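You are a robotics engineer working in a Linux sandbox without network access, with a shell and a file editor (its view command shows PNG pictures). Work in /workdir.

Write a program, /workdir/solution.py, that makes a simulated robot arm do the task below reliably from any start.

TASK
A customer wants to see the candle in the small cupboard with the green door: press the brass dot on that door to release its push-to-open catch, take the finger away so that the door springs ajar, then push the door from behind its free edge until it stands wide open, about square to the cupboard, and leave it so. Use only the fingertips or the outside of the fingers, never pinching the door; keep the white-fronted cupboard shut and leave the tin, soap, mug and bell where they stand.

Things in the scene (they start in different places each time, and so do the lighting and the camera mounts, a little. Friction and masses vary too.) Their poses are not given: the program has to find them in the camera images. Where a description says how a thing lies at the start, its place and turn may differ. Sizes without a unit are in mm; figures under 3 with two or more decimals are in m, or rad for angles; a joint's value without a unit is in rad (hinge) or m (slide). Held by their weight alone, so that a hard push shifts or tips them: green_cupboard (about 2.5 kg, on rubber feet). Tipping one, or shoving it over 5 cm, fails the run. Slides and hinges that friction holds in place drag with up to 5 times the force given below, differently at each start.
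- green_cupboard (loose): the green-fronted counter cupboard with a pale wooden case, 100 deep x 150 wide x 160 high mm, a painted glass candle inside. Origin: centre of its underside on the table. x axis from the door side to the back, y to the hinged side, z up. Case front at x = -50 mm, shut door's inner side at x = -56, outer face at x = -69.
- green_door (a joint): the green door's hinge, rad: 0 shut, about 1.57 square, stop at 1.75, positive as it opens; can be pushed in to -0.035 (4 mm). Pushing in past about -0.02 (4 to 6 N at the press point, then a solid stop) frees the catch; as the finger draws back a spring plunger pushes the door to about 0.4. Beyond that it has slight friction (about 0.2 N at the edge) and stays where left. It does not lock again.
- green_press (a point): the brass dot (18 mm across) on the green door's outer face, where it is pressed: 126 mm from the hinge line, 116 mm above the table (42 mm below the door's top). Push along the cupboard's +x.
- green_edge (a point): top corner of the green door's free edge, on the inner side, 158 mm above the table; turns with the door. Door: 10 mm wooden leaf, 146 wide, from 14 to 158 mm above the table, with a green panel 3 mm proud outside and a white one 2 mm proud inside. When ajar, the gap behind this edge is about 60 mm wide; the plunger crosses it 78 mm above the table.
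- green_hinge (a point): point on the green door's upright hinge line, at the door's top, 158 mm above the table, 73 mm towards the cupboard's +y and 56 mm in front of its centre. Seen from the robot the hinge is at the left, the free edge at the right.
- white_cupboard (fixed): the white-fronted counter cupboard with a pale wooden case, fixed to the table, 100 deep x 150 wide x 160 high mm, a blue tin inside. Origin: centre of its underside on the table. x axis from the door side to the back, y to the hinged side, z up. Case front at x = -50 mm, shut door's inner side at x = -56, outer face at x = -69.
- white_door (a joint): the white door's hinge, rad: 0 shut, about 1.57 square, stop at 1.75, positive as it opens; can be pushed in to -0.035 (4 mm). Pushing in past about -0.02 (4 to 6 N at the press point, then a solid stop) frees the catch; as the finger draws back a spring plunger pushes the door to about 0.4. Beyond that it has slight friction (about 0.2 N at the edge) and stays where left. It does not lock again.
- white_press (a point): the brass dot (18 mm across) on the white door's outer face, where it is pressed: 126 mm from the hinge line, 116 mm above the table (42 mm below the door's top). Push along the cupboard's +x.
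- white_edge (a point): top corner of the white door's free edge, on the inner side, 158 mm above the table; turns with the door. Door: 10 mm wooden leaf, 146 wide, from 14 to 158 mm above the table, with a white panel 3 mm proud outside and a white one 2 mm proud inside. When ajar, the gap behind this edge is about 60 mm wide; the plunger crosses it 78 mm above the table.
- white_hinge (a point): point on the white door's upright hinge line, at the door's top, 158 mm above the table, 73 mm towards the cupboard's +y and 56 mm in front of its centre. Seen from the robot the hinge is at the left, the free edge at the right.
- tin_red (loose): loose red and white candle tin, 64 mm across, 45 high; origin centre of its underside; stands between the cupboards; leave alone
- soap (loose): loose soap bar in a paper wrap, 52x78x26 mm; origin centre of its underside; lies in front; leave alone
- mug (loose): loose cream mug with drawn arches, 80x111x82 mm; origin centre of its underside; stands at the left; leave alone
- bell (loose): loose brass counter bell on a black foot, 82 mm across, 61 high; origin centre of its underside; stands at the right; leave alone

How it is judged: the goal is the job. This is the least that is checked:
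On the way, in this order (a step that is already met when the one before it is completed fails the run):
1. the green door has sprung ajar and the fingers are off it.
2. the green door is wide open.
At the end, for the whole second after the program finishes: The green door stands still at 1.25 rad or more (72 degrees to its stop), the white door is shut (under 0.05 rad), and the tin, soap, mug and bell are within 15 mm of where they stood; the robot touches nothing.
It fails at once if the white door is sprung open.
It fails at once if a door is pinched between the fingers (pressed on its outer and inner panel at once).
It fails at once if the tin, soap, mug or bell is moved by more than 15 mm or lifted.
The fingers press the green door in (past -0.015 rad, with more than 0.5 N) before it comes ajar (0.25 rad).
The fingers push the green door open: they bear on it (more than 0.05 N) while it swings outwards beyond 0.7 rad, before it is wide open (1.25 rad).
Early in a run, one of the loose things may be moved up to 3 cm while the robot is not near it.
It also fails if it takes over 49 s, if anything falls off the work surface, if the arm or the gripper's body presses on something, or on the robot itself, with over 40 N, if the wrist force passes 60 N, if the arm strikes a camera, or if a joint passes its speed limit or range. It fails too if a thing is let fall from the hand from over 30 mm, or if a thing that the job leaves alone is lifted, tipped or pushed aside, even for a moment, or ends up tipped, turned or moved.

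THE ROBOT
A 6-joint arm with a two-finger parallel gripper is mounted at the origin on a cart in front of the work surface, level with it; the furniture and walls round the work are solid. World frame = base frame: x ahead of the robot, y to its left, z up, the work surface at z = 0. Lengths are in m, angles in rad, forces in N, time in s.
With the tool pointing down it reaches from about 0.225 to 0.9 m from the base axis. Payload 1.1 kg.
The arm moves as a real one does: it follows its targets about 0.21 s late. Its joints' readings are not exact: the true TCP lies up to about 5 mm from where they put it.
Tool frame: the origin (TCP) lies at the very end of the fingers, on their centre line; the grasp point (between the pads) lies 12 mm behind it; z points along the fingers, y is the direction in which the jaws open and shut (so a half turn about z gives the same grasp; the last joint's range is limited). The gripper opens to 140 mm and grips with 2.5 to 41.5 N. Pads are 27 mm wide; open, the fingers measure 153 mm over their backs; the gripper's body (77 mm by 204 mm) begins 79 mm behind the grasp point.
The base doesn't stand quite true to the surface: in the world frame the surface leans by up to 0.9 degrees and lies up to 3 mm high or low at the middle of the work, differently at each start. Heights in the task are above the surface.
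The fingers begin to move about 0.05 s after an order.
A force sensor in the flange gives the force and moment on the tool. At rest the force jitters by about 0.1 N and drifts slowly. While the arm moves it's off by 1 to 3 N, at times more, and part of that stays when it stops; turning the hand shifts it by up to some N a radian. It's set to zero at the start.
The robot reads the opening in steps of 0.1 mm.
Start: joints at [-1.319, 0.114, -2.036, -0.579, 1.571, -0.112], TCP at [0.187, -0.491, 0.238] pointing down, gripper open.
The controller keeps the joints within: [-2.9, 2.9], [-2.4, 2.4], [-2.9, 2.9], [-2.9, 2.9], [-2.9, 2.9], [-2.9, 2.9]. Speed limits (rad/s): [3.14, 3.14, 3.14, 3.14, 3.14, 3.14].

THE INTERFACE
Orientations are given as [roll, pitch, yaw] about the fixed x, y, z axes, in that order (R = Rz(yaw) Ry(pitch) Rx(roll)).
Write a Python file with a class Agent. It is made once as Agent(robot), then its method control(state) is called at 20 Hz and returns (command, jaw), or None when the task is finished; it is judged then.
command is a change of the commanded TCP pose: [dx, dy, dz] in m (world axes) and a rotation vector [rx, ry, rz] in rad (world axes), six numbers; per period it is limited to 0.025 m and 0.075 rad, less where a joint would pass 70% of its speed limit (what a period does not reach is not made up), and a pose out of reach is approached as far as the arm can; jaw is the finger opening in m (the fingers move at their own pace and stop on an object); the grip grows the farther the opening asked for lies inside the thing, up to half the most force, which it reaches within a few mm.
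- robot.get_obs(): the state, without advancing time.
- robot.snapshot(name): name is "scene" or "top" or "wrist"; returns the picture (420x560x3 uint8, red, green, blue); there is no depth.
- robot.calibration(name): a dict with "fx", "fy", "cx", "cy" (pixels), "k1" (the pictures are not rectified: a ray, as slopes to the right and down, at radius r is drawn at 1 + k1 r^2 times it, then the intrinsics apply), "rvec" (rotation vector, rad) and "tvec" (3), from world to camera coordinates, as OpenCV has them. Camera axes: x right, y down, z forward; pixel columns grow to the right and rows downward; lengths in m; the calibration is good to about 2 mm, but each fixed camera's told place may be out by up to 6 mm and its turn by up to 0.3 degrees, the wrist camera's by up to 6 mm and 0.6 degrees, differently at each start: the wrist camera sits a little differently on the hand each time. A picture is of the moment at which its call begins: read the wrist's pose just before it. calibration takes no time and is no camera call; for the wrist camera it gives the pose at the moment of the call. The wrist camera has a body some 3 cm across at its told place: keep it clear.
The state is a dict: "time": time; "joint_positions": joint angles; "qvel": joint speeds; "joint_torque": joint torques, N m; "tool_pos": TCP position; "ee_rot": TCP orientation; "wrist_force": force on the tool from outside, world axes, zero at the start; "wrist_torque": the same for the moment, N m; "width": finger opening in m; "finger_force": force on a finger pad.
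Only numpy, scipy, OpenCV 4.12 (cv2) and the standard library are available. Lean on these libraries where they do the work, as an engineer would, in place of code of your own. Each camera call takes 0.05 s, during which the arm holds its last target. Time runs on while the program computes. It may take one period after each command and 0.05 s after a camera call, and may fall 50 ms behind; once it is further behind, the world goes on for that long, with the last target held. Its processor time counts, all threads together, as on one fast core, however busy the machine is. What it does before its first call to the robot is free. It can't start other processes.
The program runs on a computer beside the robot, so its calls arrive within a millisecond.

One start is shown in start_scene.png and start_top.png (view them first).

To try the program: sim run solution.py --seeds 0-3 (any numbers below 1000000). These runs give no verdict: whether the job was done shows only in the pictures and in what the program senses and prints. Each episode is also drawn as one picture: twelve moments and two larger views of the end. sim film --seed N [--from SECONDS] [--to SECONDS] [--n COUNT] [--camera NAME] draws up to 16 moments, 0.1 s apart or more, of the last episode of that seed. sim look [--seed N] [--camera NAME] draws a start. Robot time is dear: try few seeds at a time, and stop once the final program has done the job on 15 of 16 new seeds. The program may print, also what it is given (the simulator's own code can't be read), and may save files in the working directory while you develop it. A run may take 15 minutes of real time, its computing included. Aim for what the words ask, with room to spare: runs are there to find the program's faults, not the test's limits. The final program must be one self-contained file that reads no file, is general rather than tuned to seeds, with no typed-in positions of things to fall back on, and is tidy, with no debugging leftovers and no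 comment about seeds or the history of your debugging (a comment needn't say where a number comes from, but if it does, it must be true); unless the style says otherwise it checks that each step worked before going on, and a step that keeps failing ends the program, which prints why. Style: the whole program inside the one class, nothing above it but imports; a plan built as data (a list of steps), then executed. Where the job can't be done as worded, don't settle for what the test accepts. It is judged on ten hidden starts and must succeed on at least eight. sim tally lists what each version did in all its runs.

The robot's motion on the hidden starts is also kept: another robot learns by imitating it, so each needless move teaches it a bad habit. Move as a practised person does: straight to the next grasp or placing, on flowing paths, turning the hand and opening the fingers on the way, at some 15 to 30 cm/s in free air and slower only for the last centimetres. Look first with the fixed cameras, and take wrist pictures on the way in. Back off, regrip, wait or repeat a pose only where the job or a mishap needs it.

View /workdir/start_scene.png

View /workdir/start_top.png

```bash
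cd /workdir; ls -la; sim --help; sim run --help; sim look --help; sim film --help; nproc; python3 -c "import cv2,scipy,numpy;print(cv2.__version__,scipy.__version__,numpy.__version__)"
```

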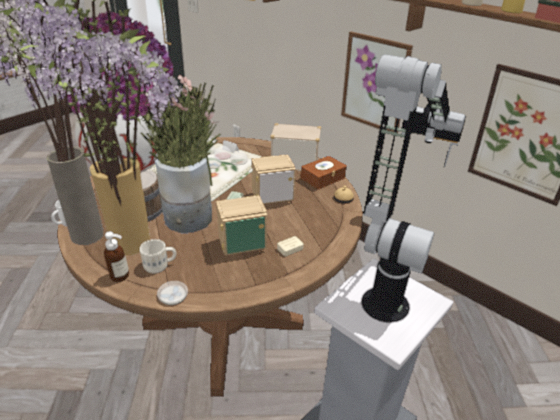

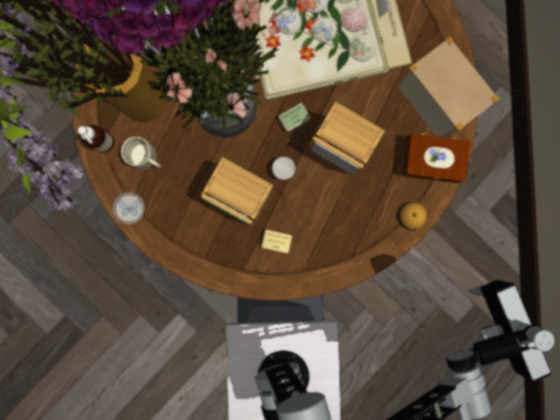

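```text
total 760
drwxr-xr-x  3 agent agent   4096 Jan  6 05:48 .
drwxr-xr-x 23 root  root    4096 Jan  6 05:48 ..
drwxr-xr-x  2 agent agent   4096 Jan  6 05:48 pics
-rw-r--r--  1 agent agent 401480 Jan  1  1970 start_scene.png
-rw-r--r--  1 agent agent 359284 Jan  1  1970 start_top.png
usage: sim [-h] {run,look,film,tally} ...

positional arguments:
  {run,look,film,tally}

options:
  -h, --help            show this help message and exit
usage: sim run [-h] [--seeds SEEDS] [--film] program

positional arguments:
  program

options:
  -h, --help     show this help message and exit
  --seeds SEEDS
  --film
usage: sim look [-h] [--seed SEED] [--camera CAMERA]

options:
  -h, --help       show this help message and exit
  --seed SEED
  --camera CAMERA
usage: sim film [-h] [--seed SEED] [--from START] [--to STOP] [--n N]
                [--camera CAMERA]

options:
  -h, --help       show this help message and exit
  --seed SEED
  --from START
  --to STOP
  --n N
  --camera CAMERA
4
4.12.0 1.16.1 2.3.5
```

```bash
cd /workdir; for s in 0 1; do for c in scene top wrist; do sim look --seed $s --camera $c; done; done; ls pics; sim tally
```

```text
picture: /workdir/pics/look_1.png
picture: /workdir/pics/look_2.png
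picture: /workdir/pics/look_3.png
picture: /workdir/pics/look_4.png
picture: /workdir/pics/look_5.png
picture: /workdir/pics/look_6.png
look_1.png
look_2.png
look_3.png
look_4.png
look_5.png
look_6.png
no runs yet
```

```bash
cd /workdir; mkdir -p data; cat > grab.py <<'E'
import numpy as np, cv2, pickle, os, glob
class Agent:
    def __init__(s, robot):
        s.r=robot
    def control(s, st):
        d={'st':st}
        for c in ('scene','top','wrist'):
            d[c+'_cal']=s.r.calibration(c); d[c]=s.r.snapshot(c)
        import hashlib
        n=hashlib.md5(d['top'].tobytes()).hexdigest()[:6]
        pickle.dump(d,open(f'/workdir/data/g_{n}.pkl','wb'))
        print(n, st, d['scene_cal'],d['top_cal'],d['wrist_cal'])
        return None
E
sim run grab.py --seeds 0-7; ls data pics
```

View /workdir/pics/look_3.png

```text
seed 0: ran (1.45 s)
  peaks (forces smoothed over 0.04 s; joint_speed as a share of its limit): {'wrist_N': 0.02, 'joint_speed': 0.0}
  printed:
    6676cc {'time': 0.0, 'joint_positions': array([-1.31900503,  0.11381336, -2.03697885, -0.57775428,  1.57080323,
           -0.11202022]), 'qvel': array([ 5.44679946e-04, -6.03737286e-04, -1.69106375e-03, -2.79474062e-04,
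           -1.13179562e-03, -3.43962250e-05]), 'joint_torque': array([-8.91368376e-03, -1.44150599e+01,  1.03274516e+01, -2.20540742e+00,
           -1.33405859e-02,  1.91406268e-02]), 'tool_pos': array([ 0.18661373, -0.48987782,  0.23771819]), 'ee_rot': array([-3.14133521e+00,  2.22677801e-03, -1.20698453e+00]), 'wrist_force': array([0., 0., 0.]), 'wrist_torque': array([-8.21015035e-05, -1.15519438e-03,  6.98789097e-04]), 'finger_force': 0.0, 'width': 0.13968} {'fx': 448.7579782943483, 'fy': 448.7579782943483, 'cx': 277.60996330463206, 'cy': 212.3966395440493, 'k1': -0.08508299774736605, 'rvec': array([ 0.87057037, -2.35629348,  1.21437419]), 'tvec': array([0.33489332, 0.25847242, 1.3402783 ])} {'fx': 508.82858593925937, 'fy': 508.82858593925937, 'cx': 283.7565467185576, 'cy': 208.7545739941089, 'k1': -0.033042382561172125, 'rvec': array([ 2.1932131 , -2.18773333,  0.05200132]), 'tvec': array([0.02167688, 0.49139193, 1.42212592])} {'fx': 337.43309565036196, 'fy': 337.43309565036196, 'cx': 275.209475231455, 'cy': 205.55083096309434, 'k1': -0.06513153548198929, 'rvec': array([-0.55450894,  3.01793036,  0.39504885]), 'tvec': array([0.01054345, 0.47271014, 0.55062169])}
seed 1: ran (1.45 s)
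  peaks (forces smoothed over 0.04 s; joint_speed as a share of its limit): {'wrist_N': 0.03, 'joint_speed': 0.0}
  printed:
    97c735 {'time': 0.0, 'joint_positions': array([-1.31900724,  0.11447669, -2.03698702, -0.57776733,  1.57079612,
           -0.11199549]), 'qvel': array([-0.00035595,  0.00037249, -0.00144051,  0.00062391,  0.00163618,
            0.0017032 ]), 'joint_torque': array([  0.20066383, -12.65745274,  10.311483  ,  -2.19262371,
             0.05240374,   0.04472488]), 'tool_pos': array([ 0.18660958, -0.48987299,  0.23737079]), 'ee_rot': array([-3.14126875e+00,  2.88190652e-03, -1.20701129e+00]), 'wrist_force': array([0., 0., 0.]), 'wrist_torque': array([0.01338936, 0.00892573, 0.00504526]), 'finger_force': 0.0, 'width': 0.13968} {'fx': 448.7579782943483, 'fy': 448.7579782943483, 'cx': 277.60996330463206, 'cy': 212.3966395440493, 'k1': -0.08508299774736605, 'rvec': array([ 0.93720669, -2.33944161,  1.2229219 ]), 'tvec': array([0.37759668, 0.27440865, 1.33806281])} {'fx': 508.82858593925937, 'fy': 508.82858593925937, 'cx': 283.7565467185576, 'cy': 208.7545739941089, 'k1': -0.033042382561172125, 'rvec': array([ 2.19457505, -2.2370556 ,  0.02778702]), 'tvec': array([0.01374214, 0.45612621, 1.43224305])} {'fx': 337.43309565036196, 'fy': 337.43309565036196, 'cx': 275.209475231455, 'cy': 205.55083096309434, 'k1': -0.06513153548198929, 'rvec': array([-0.55447207,  3.01775111,  0.3960477 ]), 'tvec': array([0.01055692, 0.47255711, 0.55058014])}
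seed 2: ran (1.45 s)
  peaks (forces smoothed over 0.04 s; joint_speed as a share of its limit): {'wrist_N': 0.01, 'joint_speed': 0.0}
  printed:
    5862bd {'time': 0.0, 'joint_positions': array([-1.31898046,  0.11382218, -2.03698626, -0.57775473,  1.57079858,
           -0.1119876 ]), 'qvel': array([-0.00071602, -0.00086965,  0.00108005,  0.00051284,  0.00113369,
           -0.00172615]), 'joint_torque': array([-5.52030086e-02, -1.44995518e+01,  1.03327323e+01, -2.20741483e+00,
           -1.22273768e-02, -3.46290940e-02]), 'tool_pos': array([ 0.18662391, -0.48987037,  0.23771016]), 'ee_rot': array([-3.14133814e+00,  2.24299755e-03, -1.20699257e+00]), 'wrist_force': array([0., 0., 0.]), 'wrist_torque': array([-0.00020554,  0.00194518,  0.00146685]), 'finger_force': 0.0, 'width': 0.13968} {'fx': 448.7579782943483, 'fy': 448.7579782943483, 'cx': 277.60996330463206, 'cy': 212.3966395440493, 'k1': -0.08508299774736605, 'rvec': array([ 0.92022008, -2.34179017,  1.21460775]), 'tvec': array([0.33756876, 0.26828187, 1.34173608])} {'fx': 508.82858593925937, 'fy': 508.82858593925937, 'cx': 283.7565467185576, 'cy': 208.7545739941089, 'k1': -0.033042382561172125, 'rvec': array([ 2.15392121, -2.21913153,  0.0445792 ]), 'tvec': array([0.0249087 , 0.47469083, 1.44360112])} {'fx': 337.43309565036196, 'fy': 337.43309565036196, 'cx': 275.209475231455, 'cy': 205.55083096309434, 'k1': -0.06513153548198929, 'rvec': array([-0.55451376,  3.01793151,  0.39505033]), 'tvec': array([0.01054388, 0.47270937, 0.55062231])}
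seed 3: ran (1.45 s)
  peaks (forces smoothed over 0.04 s; joint_speed as a share of its limit): {'wrist_N': 0.03, 'joint_speed': 0.0}
  printed:
    7566e6 {'time': 0.0, 'joint_positions': array([-1.31898336,  0.11447887, -2.03573398, -0.57775261,  1.57082795,
           -0.11200022]), 'qvel': array([-1.12269096e-03,  8.87675029e-04,  8.70947245e-04, -4.46772850e-05,
           -4.79293578e-04, -1.36818673e-03]), 'joint_torque': array([-1.95799073e-01, -1.28116976e+01,  1.11811844e+01, -2.14820975e+00,
            1.02428501e-03, -7.05143353e-03]), 'tool_pos': array([ 0.18676551, -0.49039939,  0.23795797]), 'ee_rot': array([-3.14137526e+00,  1.64994365e-03, -1.20698299e+00]), 'wrist_force': array([0., 0., 0.]), 'wrist_torque': array([-0.0105407 ,  0.00165096,  0.00803544]), 'finger_force': 0.0, 'width': 0.13968} {'fx': 448.7579782943483, 'fy': 448.7579782943483, 'cx': 277.60996330463206, 'cy': 212.3966395440493, 'k1': -0.08508299774736605, 'rvec': array([ 0.94314103, -2.31845102,  1.23741565]), 'tvec': array([0.35017263, 0.28007383, 1.33896556])} {'fx': 508.82858593925937, 'fy': 508.82858593925937, 'cx': 283.7565467185576, 'cy': 208.7545739941089, 'k1': -0.033042382561172125, 'rvec': array([ 2.17724182, -2.20494153,  0.05035097]), 'tvec': array([0.01564896, 0.4691375 , 1.4370264 ])} {'fx': 337.43309565036196, 'fy': 337.43309565036196, 'cx': 275.209475231455, 'cy': 205.55083096309434, 'k1': -0.06513153548198929, 'rvec': array([-0.55454012,  3.0180963 ,  0.39413059]), 'tvec': array([0.01046957, 0.4733998 , 0.55074021])}
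seed 4: ran (1.45 s)
  peaks (forces smoothed over 0.04 s; joint_speed as a share of its limit): {'wrist_N': 0.02, 'joint_speed': 0.0}
  printed:
    afa3f7 {'time': 0.0, 'joint_positions': array([-1.31900308,  0.11382201, -2.03698167, -0.57774936,  1.57080037,
           -0.11200084]), 'qvel': array([-0.00023537,  0.00020346, -0.00033764, -0.00119192, -0.00087774,
            0.00014428]), 'joint_torque': array([  0.15248591, -14.69504044,  10.261716  ,  -2.18035962,
            -0.04179554,  -0.02609993]), 'tool_pos': array([ 0.18661342, -0.48987524,  0.2377116 ]), 'ee_rot': array([-3.14133627e+00,  2.24339212e-03, -1.20700197e+00]), 'wrist_force': array([0., 0., 0.]), 'wrist_torque': array([ 0.00186984, -0.00349722,  0.01636527]), 'finger_force': 0.0, 'width': 0.13968} {'fx': 448.7579782943483, 'fy': 448.7579782943483, 'cx': 277.60996330463206, 'cy': 212.3966395440493, 'k1': -0.08508299774736605, 'rvec': array([ 0.93789355, -2.35185516,  1.2296708 ]), 'tvec': array([0.35706556, 0.28121662, 1.36328435])} {'fx': 508.82858593925937, 'fy': 508.82858593925937, 'cx': 283.7565467185576, 'cy': 208.7545739941089, 'k1': -0.033042382561172125, 'rvec': array([ 2.16582984, -2.23771824,  0.06430973]), 'tvec': array([0.01663563, 0.49576647, 1.4175737 ])} {'fx': 337.43309565036196, 'fy': 337.43309565036196, 'cx': 275.209475231455, 'cy': 205.55083096309434, 'k1': -0.06513153548198929, 'rvec': array([-0.55449177,  3.0179294 ,  0.39503563]), 'tvec': array([0.01054028, 0.47271484, 0.55062264])}
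seed 5: ran (1.45 s)
  peaks (forces smoothed over 0.04 s; joint_speed as a share of its limit): {'wrist_N': 0.01, 'joint_speed': 0.0}
  printed:
    38ef8b {'time': 0.0, 'joint_positions': array([-1.31898946,  0.11381242, -2.03699431, -0.57777012,  1.57081034,
           -0.11201239]), 'qvel': array([ 3.63954627e-04,  1.45844319e-03, -6.39242506e-04, -1.47434363e-03,
            1.50746072e-04,  5.32165942e-05]), 'joint_torque': array([ -0.04396855, -14.57313238,  10.29348048,  -2.1688203 ,
            -0.06572329,   0.02222948]), 'tool_pos': array([ 0.18662217, -0.48987148,  0.23771382]), 'ee_rot': array([-3.14132832e+00,  2.22467586e-03, -1.20697680e+00]), 'wrist_force': array([0., 0., 0.]), 'wrist_torque': array([-0.01574979, -0.00553937, -0.00134368]), 'finger_force': 0.0, 'width': 0.13968} {'fx': 448.7579782943483, 'fy': 448.7579782943483, 'cx': 277.60996330463206, 'cy': 212.3966395440493, 'k1': -0.08508299774736605, 'rvec': array([ 0.90708911, -2.31831993,  1.22927767]), 'tvec': array([0.37882264, 0.28845197, 1.3381417 ])} {'fx': 508.82858593925937, 'fy': 508.82858593925937, 'cx': 283.7565467185576, 'cy': 208.7545739941089, 'k1': -0.033042382561172125, 'rvec': array([ 2.16281599, -2.20696391,  0.05767691]), 'tvec': array([0.01659679, 0.48030962, 1.43807403])} {'fx': 337.43309565036196, 'fy': 337.43309565036196, 'cx': 275.209475231455, 'cy': 205.55083096309434, 'k1': -0.06513153548198929, 'rvec': array([-0.55451213,  3.01792931,  0.39505385]), 'tvec': array([0.01054291, 0.47270748, 0.55062186])}
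seed 6: ran (1.45 s)
  peaks (forces smoothed over 0.04 s; joint_speed as a share of its limit): {'wrist_N': 0.03, 'joint_speed': 0.0}
  printed:
    9a5c50 {'time': 0.0, 'joint_positions': array([-1.31901516,  0.11381077, -2.03698913, -0.57776202,  1.57078474,
           -0.11198941]), 'qvel': array([-8.14118627e-04,  1.15305686e-03,  1.33100333e-05, -6.04765337e-04,
           -6.06371837e-05,  5.94672591e-04]), 'joint_torque': array([  0.12477542, -14.60926651,  10.30422253,  -2.1402144 ,
             0.04732753,   0.0215121 ]), 'tool_pos': array([ 0.18660391, -0.48987815,  0.23771587]), 'ee_rot': array([-3.14135366e+00,  2.22880794e-03, -1.20702547e+00]), 'wrist_force': array([0., 0., 0.]), 'wrist_torque': array([ 0.00194804, -0.01054001,  0.00726772]), 'finger_force': 0.0, 'width': 0.13968} {'fx': 448.7579782943483, 'fy': 448.7579782943483, 'cx': 277.60996330463206, 'cy': 212.3966395440493, 'k1': -0.08508299774736605, 'rvec': array([ 0.89554178, -2.3503486 ,  1.22200346]), 'tvec': array([0.37631179, 0.2867004 , 1.36011621])} {'fx': 508.82858593925937, 'fy': 508.82858593925937, 'cx': 283.7565467185576, 'cy': 208.7545739941089, 'k1': -0.033042382561172125, 'rvec': array([ 2.22427189, -2.17211146,  0.0360415 ]), 'tvec': array([-0.01079565,  0.47006026,  1.4529108 ])} {'fx': 337.43309565036196, 'fy': 337.43309565036196, 'cx': 275.209475231455, 'cy': 205.55083096309434, 'k1': -0.06513153548198929, 'rvec': array([-0.55449232,  3.01792757,  0.39504142]), 'tvec': array([0.01053954, 0.47271207, 0.55062175])}
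seed 7: ran (1.45 s)
  peaks (forces smoothed over 0.04 s; joint_speed as a share of its limit): {'wrist_N': 0.02, 'joint_speed': 0.0}
  printed:
    99ab2b {'time': 0.0, 'joint_positions': array([-1.31899597,  0.11382256, -2.03699413, -0.57777376,  1.57081369,
           -0.11200946]), 'qvel': array([-7.74240349e-04, -3.69427457e-05,  3.33276529e-04,  2.95487841e-04,
            1.46352901e-03, -1.10838146e-03]), 'joint_torque': array([ -0.12669869, -14.47744755,  10.29408193,  -2.09832853,
            -0.05297611,  -0.06677645]), 'tool_pos': array([ 0.18661996, -0.48987332,  0.23770917]), 'ee_rot': array([-3.14132428e+00,  2.23058612e-03, -1.20698623e+00]), 'wrist_force': array([0., 0., 0.]), 'wrist_torque': array([ 0.0124206 , -0.0043293 , -0.01146799]), 'finger_force': 0.0, 'width': 0.13968} {'fx': 448.7579782943483, 'fy': 448.7579782943483, 'cx': 277.60996330463206, 'cy': 212.3966395440493, 'k1': -0.08508299774736605, 'rvec': array([ 0.89613122, -2.31264834,  1.23468381]), 'tvec': array([0.34685748, 0.28699698, 1.33456479])} {'fx': 508.82858593925937, 'fy': 508.82858593925937, 'cx': 283.7565467185576, 'cy': 208.7545739941089, 'k1': -0.033042382561172125, 'rvec': array([ 2.18912544, -2.22362989,  0.06418458]), 'tvec': array([-0.00829683,  0.46623178,  1.41833155])} {'fx': 337.43309565036196, 'fy': 337.43309565036196, 'cx': 275.209475231455, 'cy': 205.55083096309434, 'k1': -0.06513153548198929, 'rvec': array([-0.55452014,  3.01793249,  0.39505153]), 'tvec': array([0.01054747, 0.47271025, 0.55062093])}
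8 run
data:
g_38ef8b.pkl
g_5862bd.pkl
g_6676cc.pkl
g_7566e6.pkl
g_97c735.pkl
g_99ab2b.pkl
g_9a5c50.pkl
g_afa3f7.pkl

pics:
look_1.png
look_2.png
look_3.png
look_4.png
look_5.png
look_6.png
```

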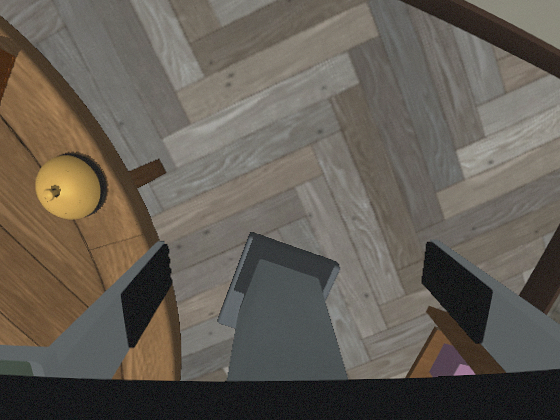

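```bash
cd /workdir; cat > mont.py <<'E'
import pickle,cv2,numpy as np
from scipy.spatial.transform import Rotation as R
names='6676cc 97c735 5862bd 7566e6 afa3f7 38ef8b 9a5c50 99ab2b'.split()
D=[pickle.load(open(f'data/g_{n}.pkl','rb')) for n in names]
for c,(x0,x1,y0,y1) in (('top',(110,470,60,310)),('scene',(130,380,120,300))):
    ims=[cv2.resize(d[c][y0:y1,x0:x1,::-1],(640,int(640*(y1-y0)/(x1-x0))),interpolation=cv2.INTER_CUBIC) for d in D]
    ims.append(ims[0]*0)
    cv2.imwrite(f'm_{c}.png',np.vstack([np.hstack(ims[i:i+3]) for i in (0,3,6)]))
d=D[0]
for c in ('scene','top','wrist'):
    k=d[c+'_cal'];Rm=R.from_rotvec(k['rvec']).as_matrix();p=-Rm.T@k['tvec'];print(c,p)
Rt=R.from_euler('xyz',d['st']['ee_rot']).as_matrix()
print(Rt, Rt.T@(p-d['st']['tool_pos']),Rt.T@Rm.T)
E
python3 mont.py
```

View /workdir/m_top.png

View /workdir/m_scene.png

```text
scene [-0.39807393  0.91772442  0.98723173]
top [0.41330257 0.01287132 1.44685637]
wrist [ 0.22303495 -0.55557709  0.41029233]
[[ 3.55838233e-01 -9.34547402e-01 -5.51781710e-04]
 [-9.34544912e-01 -3.55838568e-01  2.17263560e-03]
 [-2.22677617e-03 -2.57442023e-04 -9.99997488e-01]] [ 0.07397469 -0.01070345 -0.17273655] [[-2.75703478e-04 -9.66836760e-01 -2.55394996e-01]
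 [ 9.99999316e-01 -5.56887983e-04  1.02866731e-03]
 [-1.13677977e-03 -2.55394538e-01  9.66836252e-01]]
```

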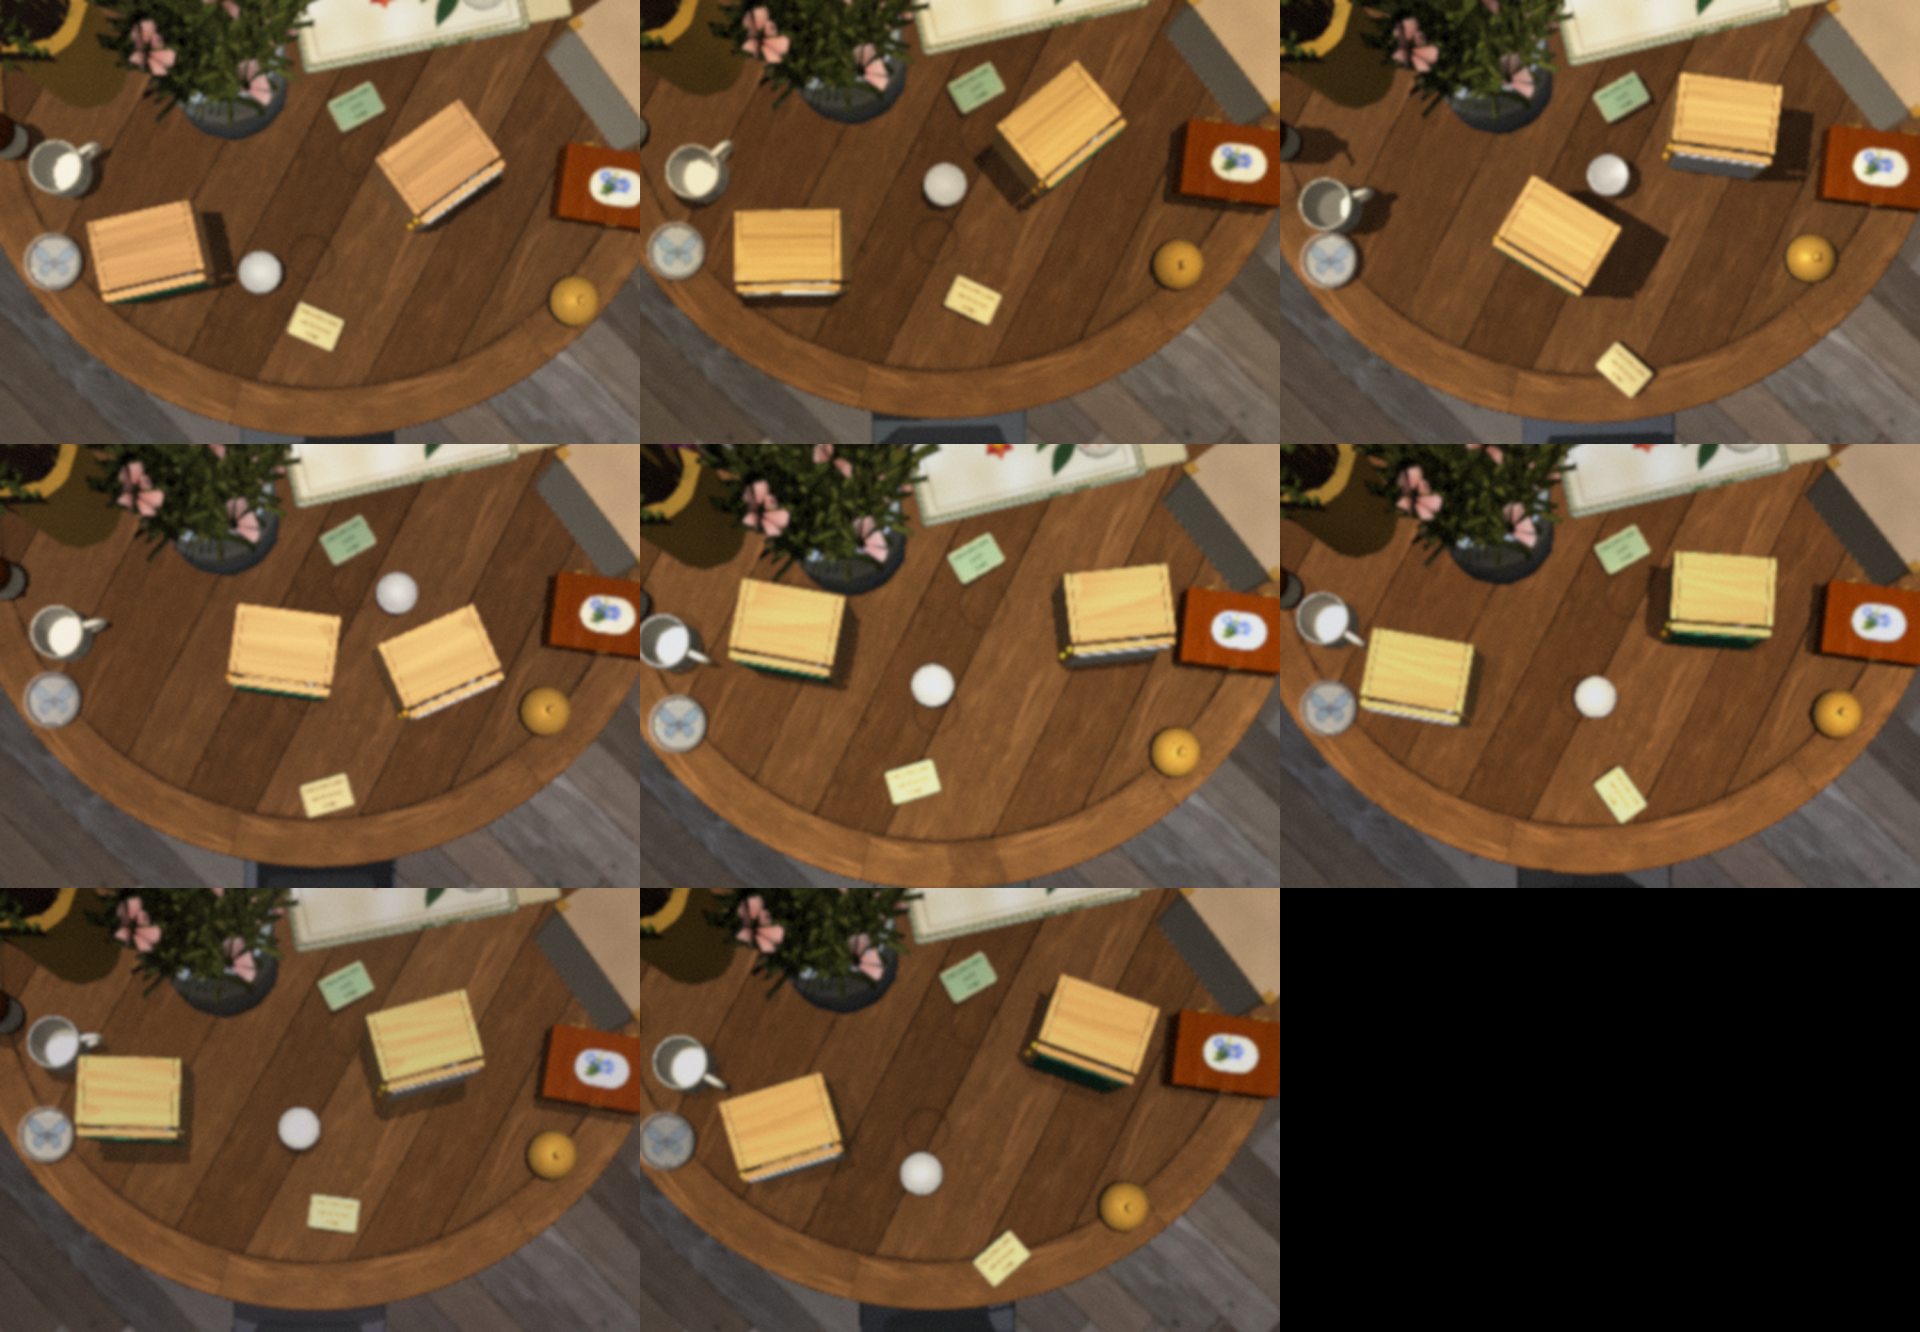

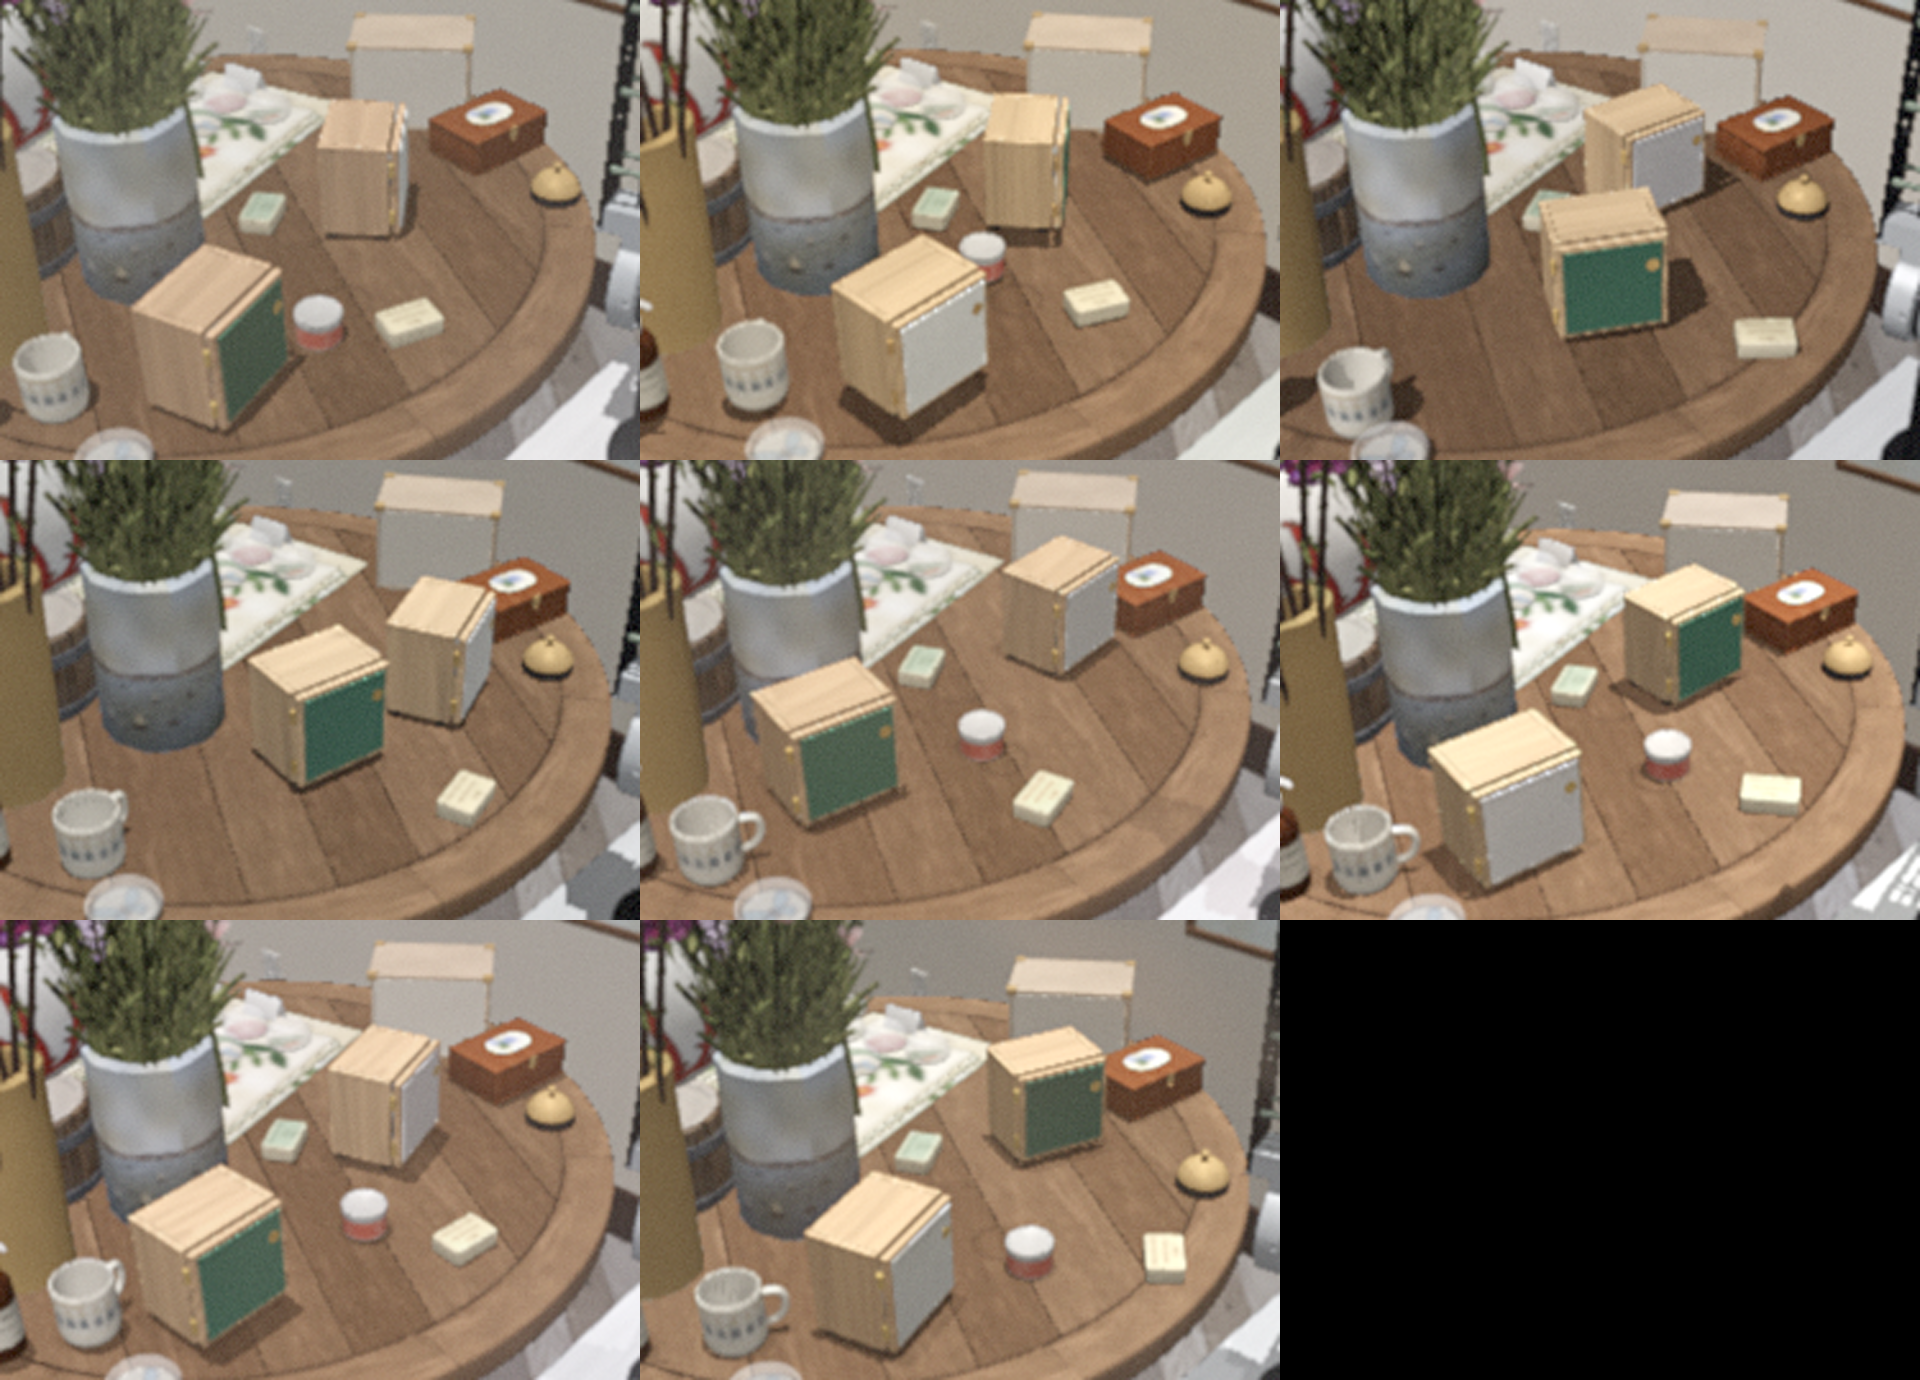

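```bash
cd /workdir; cat > coarse.py <<'E'
import pickle,cv2,numpy as np,time,glob
from scipy.spatial.transform import Rotation as R
def project(c,P):
    P=np.asarray(P,float)
    q=P@R.from_rotvec(c['rvec']).as_matrix().T+c['tvec']
    s=q[...,:2]/q[...,2:]
    s=s*(1+c['k1']*(s**2).sum(-1,keepdims=True))
    return s*[c['fx'],c['fy']]+[c['cx'],c['cy']]
def sample(img,uv):
    uv=uv.astype(np.float32)
    return cv2.remap(img,uv[...,0],uv[...,1],cv2.INTER_LINEAR)
def world(p,P):
    return np.asarray(P)@R.from_euler('z',p[2]).as_matrix().T+[p[0],p[1],0]
def find(d):
    cell=.004
    xs=np.arange(.15,.85,cell);ys=np.arange(-.55,.55,cell)
    G=np.stack(np.meshgrid(xs,ys,[.16],indexing='ij'),-1)[:,:,0]
    im=sample(d['top'],project(d['top_cal'],G)).astype(np.float32)
    wood=np.clip(np.minimum(im[...,0],im[...,1]*1.2)-.6*im[...,2],0,None)
    n=25
    u,v=np.meshgrid(np.arange(-n,n+1)*cell,np.arange(-n,n+1)*cell,indexing='ij')
    yaws=np.radians(np.arange(-75,76,3));S=[]
    for a in yaws:
        x=u*np.cos(a)+v*np.sin(a);y=-u*np.sin(a)+v*np.cos(a)
        out=np.maximum(abs(x+.008)-.058,abs(y)-.075)
        ins=np.clip(.5-out/cell,0,1);ring=(1-ins)*(out<.012)
        S.append(cv2.filter2D(wood,-1,(ins/ins.sum()-ring/ring.sum()).astype(np.float32)))
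    S=np.array(S);res=[]
    for _ in range(3):
        k,i,j=np.unravel_index(S.argmax(),S.shape)
        p=np.array([xs[i],ys[j],yaws[k]]);sc=S[k,i,j]
        S[:,np.hypot(G[...,0]-p[0],G[...,1]-p[1])<.12]=0
        F=np.stack(np.meshgrid([-.069],np.linspace(-.06,.06,12),np.linspace(.025,.145,12),indexing='ij'),-1)[0]
        g=[]
        for c in('scene','top'):
            px=sample(d[c],project(d[c+'_cal'],world(p,F))).astype(float)
            g.append(((px[...,1]-px[...,0])/(px.sum(-1)+30)).mean())
        res.append((p,sc,g))
    return res
if __name__=='__main__':
  for n in '6676cc 97c735 5862bd 7566e6 afa3f7 38ef8b 9a5c50 99ab2b'.split():
    d=pickle.load(open(f'data/g_{n}.pkl','rb'));t=time.process_time();r=find(d)
    print(n,round(time.process_time()-t,3),[(p.round(3).tolist(),round(float(s)),np.round(g,2).tolist()) for p,s,g in r])
E
python3 coarse.py
cat > explore.py <<'E'
import numpy as np,cv2,pickle
from scipy.spatial.transform import Rotation as R
E
sed -n '3,/^if __name__/p' coarse.py | head -n -1 >> explore.py
cat >> explore.py <<'E'
class Agent:
    def __init__(s,r): s.r=r; s.g=s.run(); s.log=[]; s.pics=[]
    def control(s,st):
        s.st=st
        if not s.log: s.p=st['tool_pos'].copy(); s.R=R.from_euler('xyz',st['ee_rot'])
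        s.log.append(dict(st,cmd=s.p.copy()))
        c=next(s.g,None)
        if c is None: pickle.dump((s.log,s.pics),open('/workdir/data/explore.pkl','wb'))
        return c
    def to(s,p,Rr):
        c=np.r_[p-s.p,(Rr*s.R.inv()).as_rotvec()]; s.p=p; s.R=Rr; return c,0.0
    def move(s,p,Rr,T):
        p0,R0=s.p,s.R;n=int(T*20);w=(Rr*R0.inv()).as_rotvec()
        for i in range(1,n+1):
            u=i/n;u=u*u*(3-2*u)
            yield s.to(p0+(p-p0)*u,R.from_rotvec(w*u)*R0)
    def wait(s,n):
        for i in range(n): yield s.to(s.p,s.R)
    def shot(s,cs=('wrist',)):
        for c in cs: s.pics.append((c,s.r.get_obs(),s.r.calibration(c),s.r.snapshot(c)))
    def run(s):
        d={}
        for c in('scene','top'): d[c+'_cal']=s.r.calibration(c); d[c]=s.r.snapshot(c)
        p=max(find(d)[:2],key=lambda r:sum(r[2]))[0];print(p);s.shot()
        def ori(t): return R.from_euler('z',p[2])*R.from_euler('y',-t)*R.from_euler('x',np.pi)
        W=lambda *a:world(p,a)
        yield from s.move(W(-.17,-.053,.23),ori(.6),3); yield from s.wait(8); s.shot()
        yield from s.move(W(-.13,-.053,.15),ori(.6),1); yield from s.wait(8); s.shot()
        yield from s.move(W(-.095,-.053,.11),ori(.6),1); yield from s.wait(8); s.shot(('wrist','scene','top'))
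        f0=s.st['wrist_force'];ax=W(1,0,0)-W(0,0,0)
        for i in range(120):
            yield s.to(s.p+ax*.0004,s.R)
            if (f0-s.st['wrist_force'])@ax>7.5: break
        yield from s.wait(8); s.shot()
        yield from s.move(W(-.15,-.053,.125),ori(.6),1); yield from s.wait(8); s.shot(('wrist','scene','top'))
        yield from s.move(W(-.15,-.053,.19),ori(.3),.8); s.shot()
        yield from s.move(W(-.08,-.053,.19),ori(0),.8); yield from s.wait(8); s.shot(('wrist','scene','top'))
E
sim run explore.py --seeds 3
```

```text
6676cc 0.201 [([0.51, 0.258, 0.209], 74, [0.03, 0.07]), ([0.638, -0.162, 0.628], 65, [-0.03, -0.03]), ([0.846, -0.022, -1.309], 36, [-0.0, -0.06])]
97c735 0.269 [([0.486, 0.234, 0.0], 86, [-0.01, -0.04]), ([0.658, -0.154, 0.681], 84, [-0.03, -0.01]), ([0.838, -0.018, -1.309], 38, [-0.01, -0.05])]
5862bd 0.293 [([0.518, 0.05, -0.576], 95, [0.1, -0.04]), ([0.682, -0.198, -0.157], 85, [-0.01, -0.03]), ([0.846, -0.022, -1.309], 37, [-0.01, -0.07])]
7566e6 0.272 [([0.554, 0.046, -0.157], 91, [0.09, -0.03]), ([0.534, -0.178, 0.419], 81, [-0.03, -0.05]), ([0.842, -0.03, -1.309], 34, [-0.01, -0.04])]
afa3f7 0.283 [([0.622, 0.23, -0.209], 95, [0.05, 0.09]), ([0.63, -0.246, 0.052], 88, [-0.03, -0.03]), ([0.75, -0.49, 0.681], 29, [-0.03, -0.1])]
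38ef8b 0.284 [([0.642, -0.194, -0.105], 89, [0.08, 0.07]), ([0.534, 0.254, -0.209], 80, [-0.02, -0.03]), ([0.754, -0.49, 0.681], 28, [-0.03, -0.11])]
9a5c50 0.276 [([0.55, 0.266, 0.0], 77, [0.05, 0.03]), ([0.638, -0.162, 0.262], 68, [-0.03, -0.05]), ([0.846, -0.026, -1.309], 24, [-0.01, -0.06])]
99ab2b 0.182 [([0.642, -0.23, -0.367], 86, [0.02, 0.11]), ([0.506, 0.226, 0.262], 84, [-0.01, -0.07]), ([0.846, -0.022, -1.309], 30, [-0.01, -0.05])]
seed 3: ran (17.91 s, 0.16 s of it while the program computed)
  peaks (forces smoothed over 0.04 s; joint_speed as a share of its limit): {'wrist_N': 15.24, 'joint_speed': 0.66}
  printed:
    [ 0.554       0.046      -0.15707963]
seed 3 drawn, picture: /workdir/pics/film_9_3.png
1 run
```

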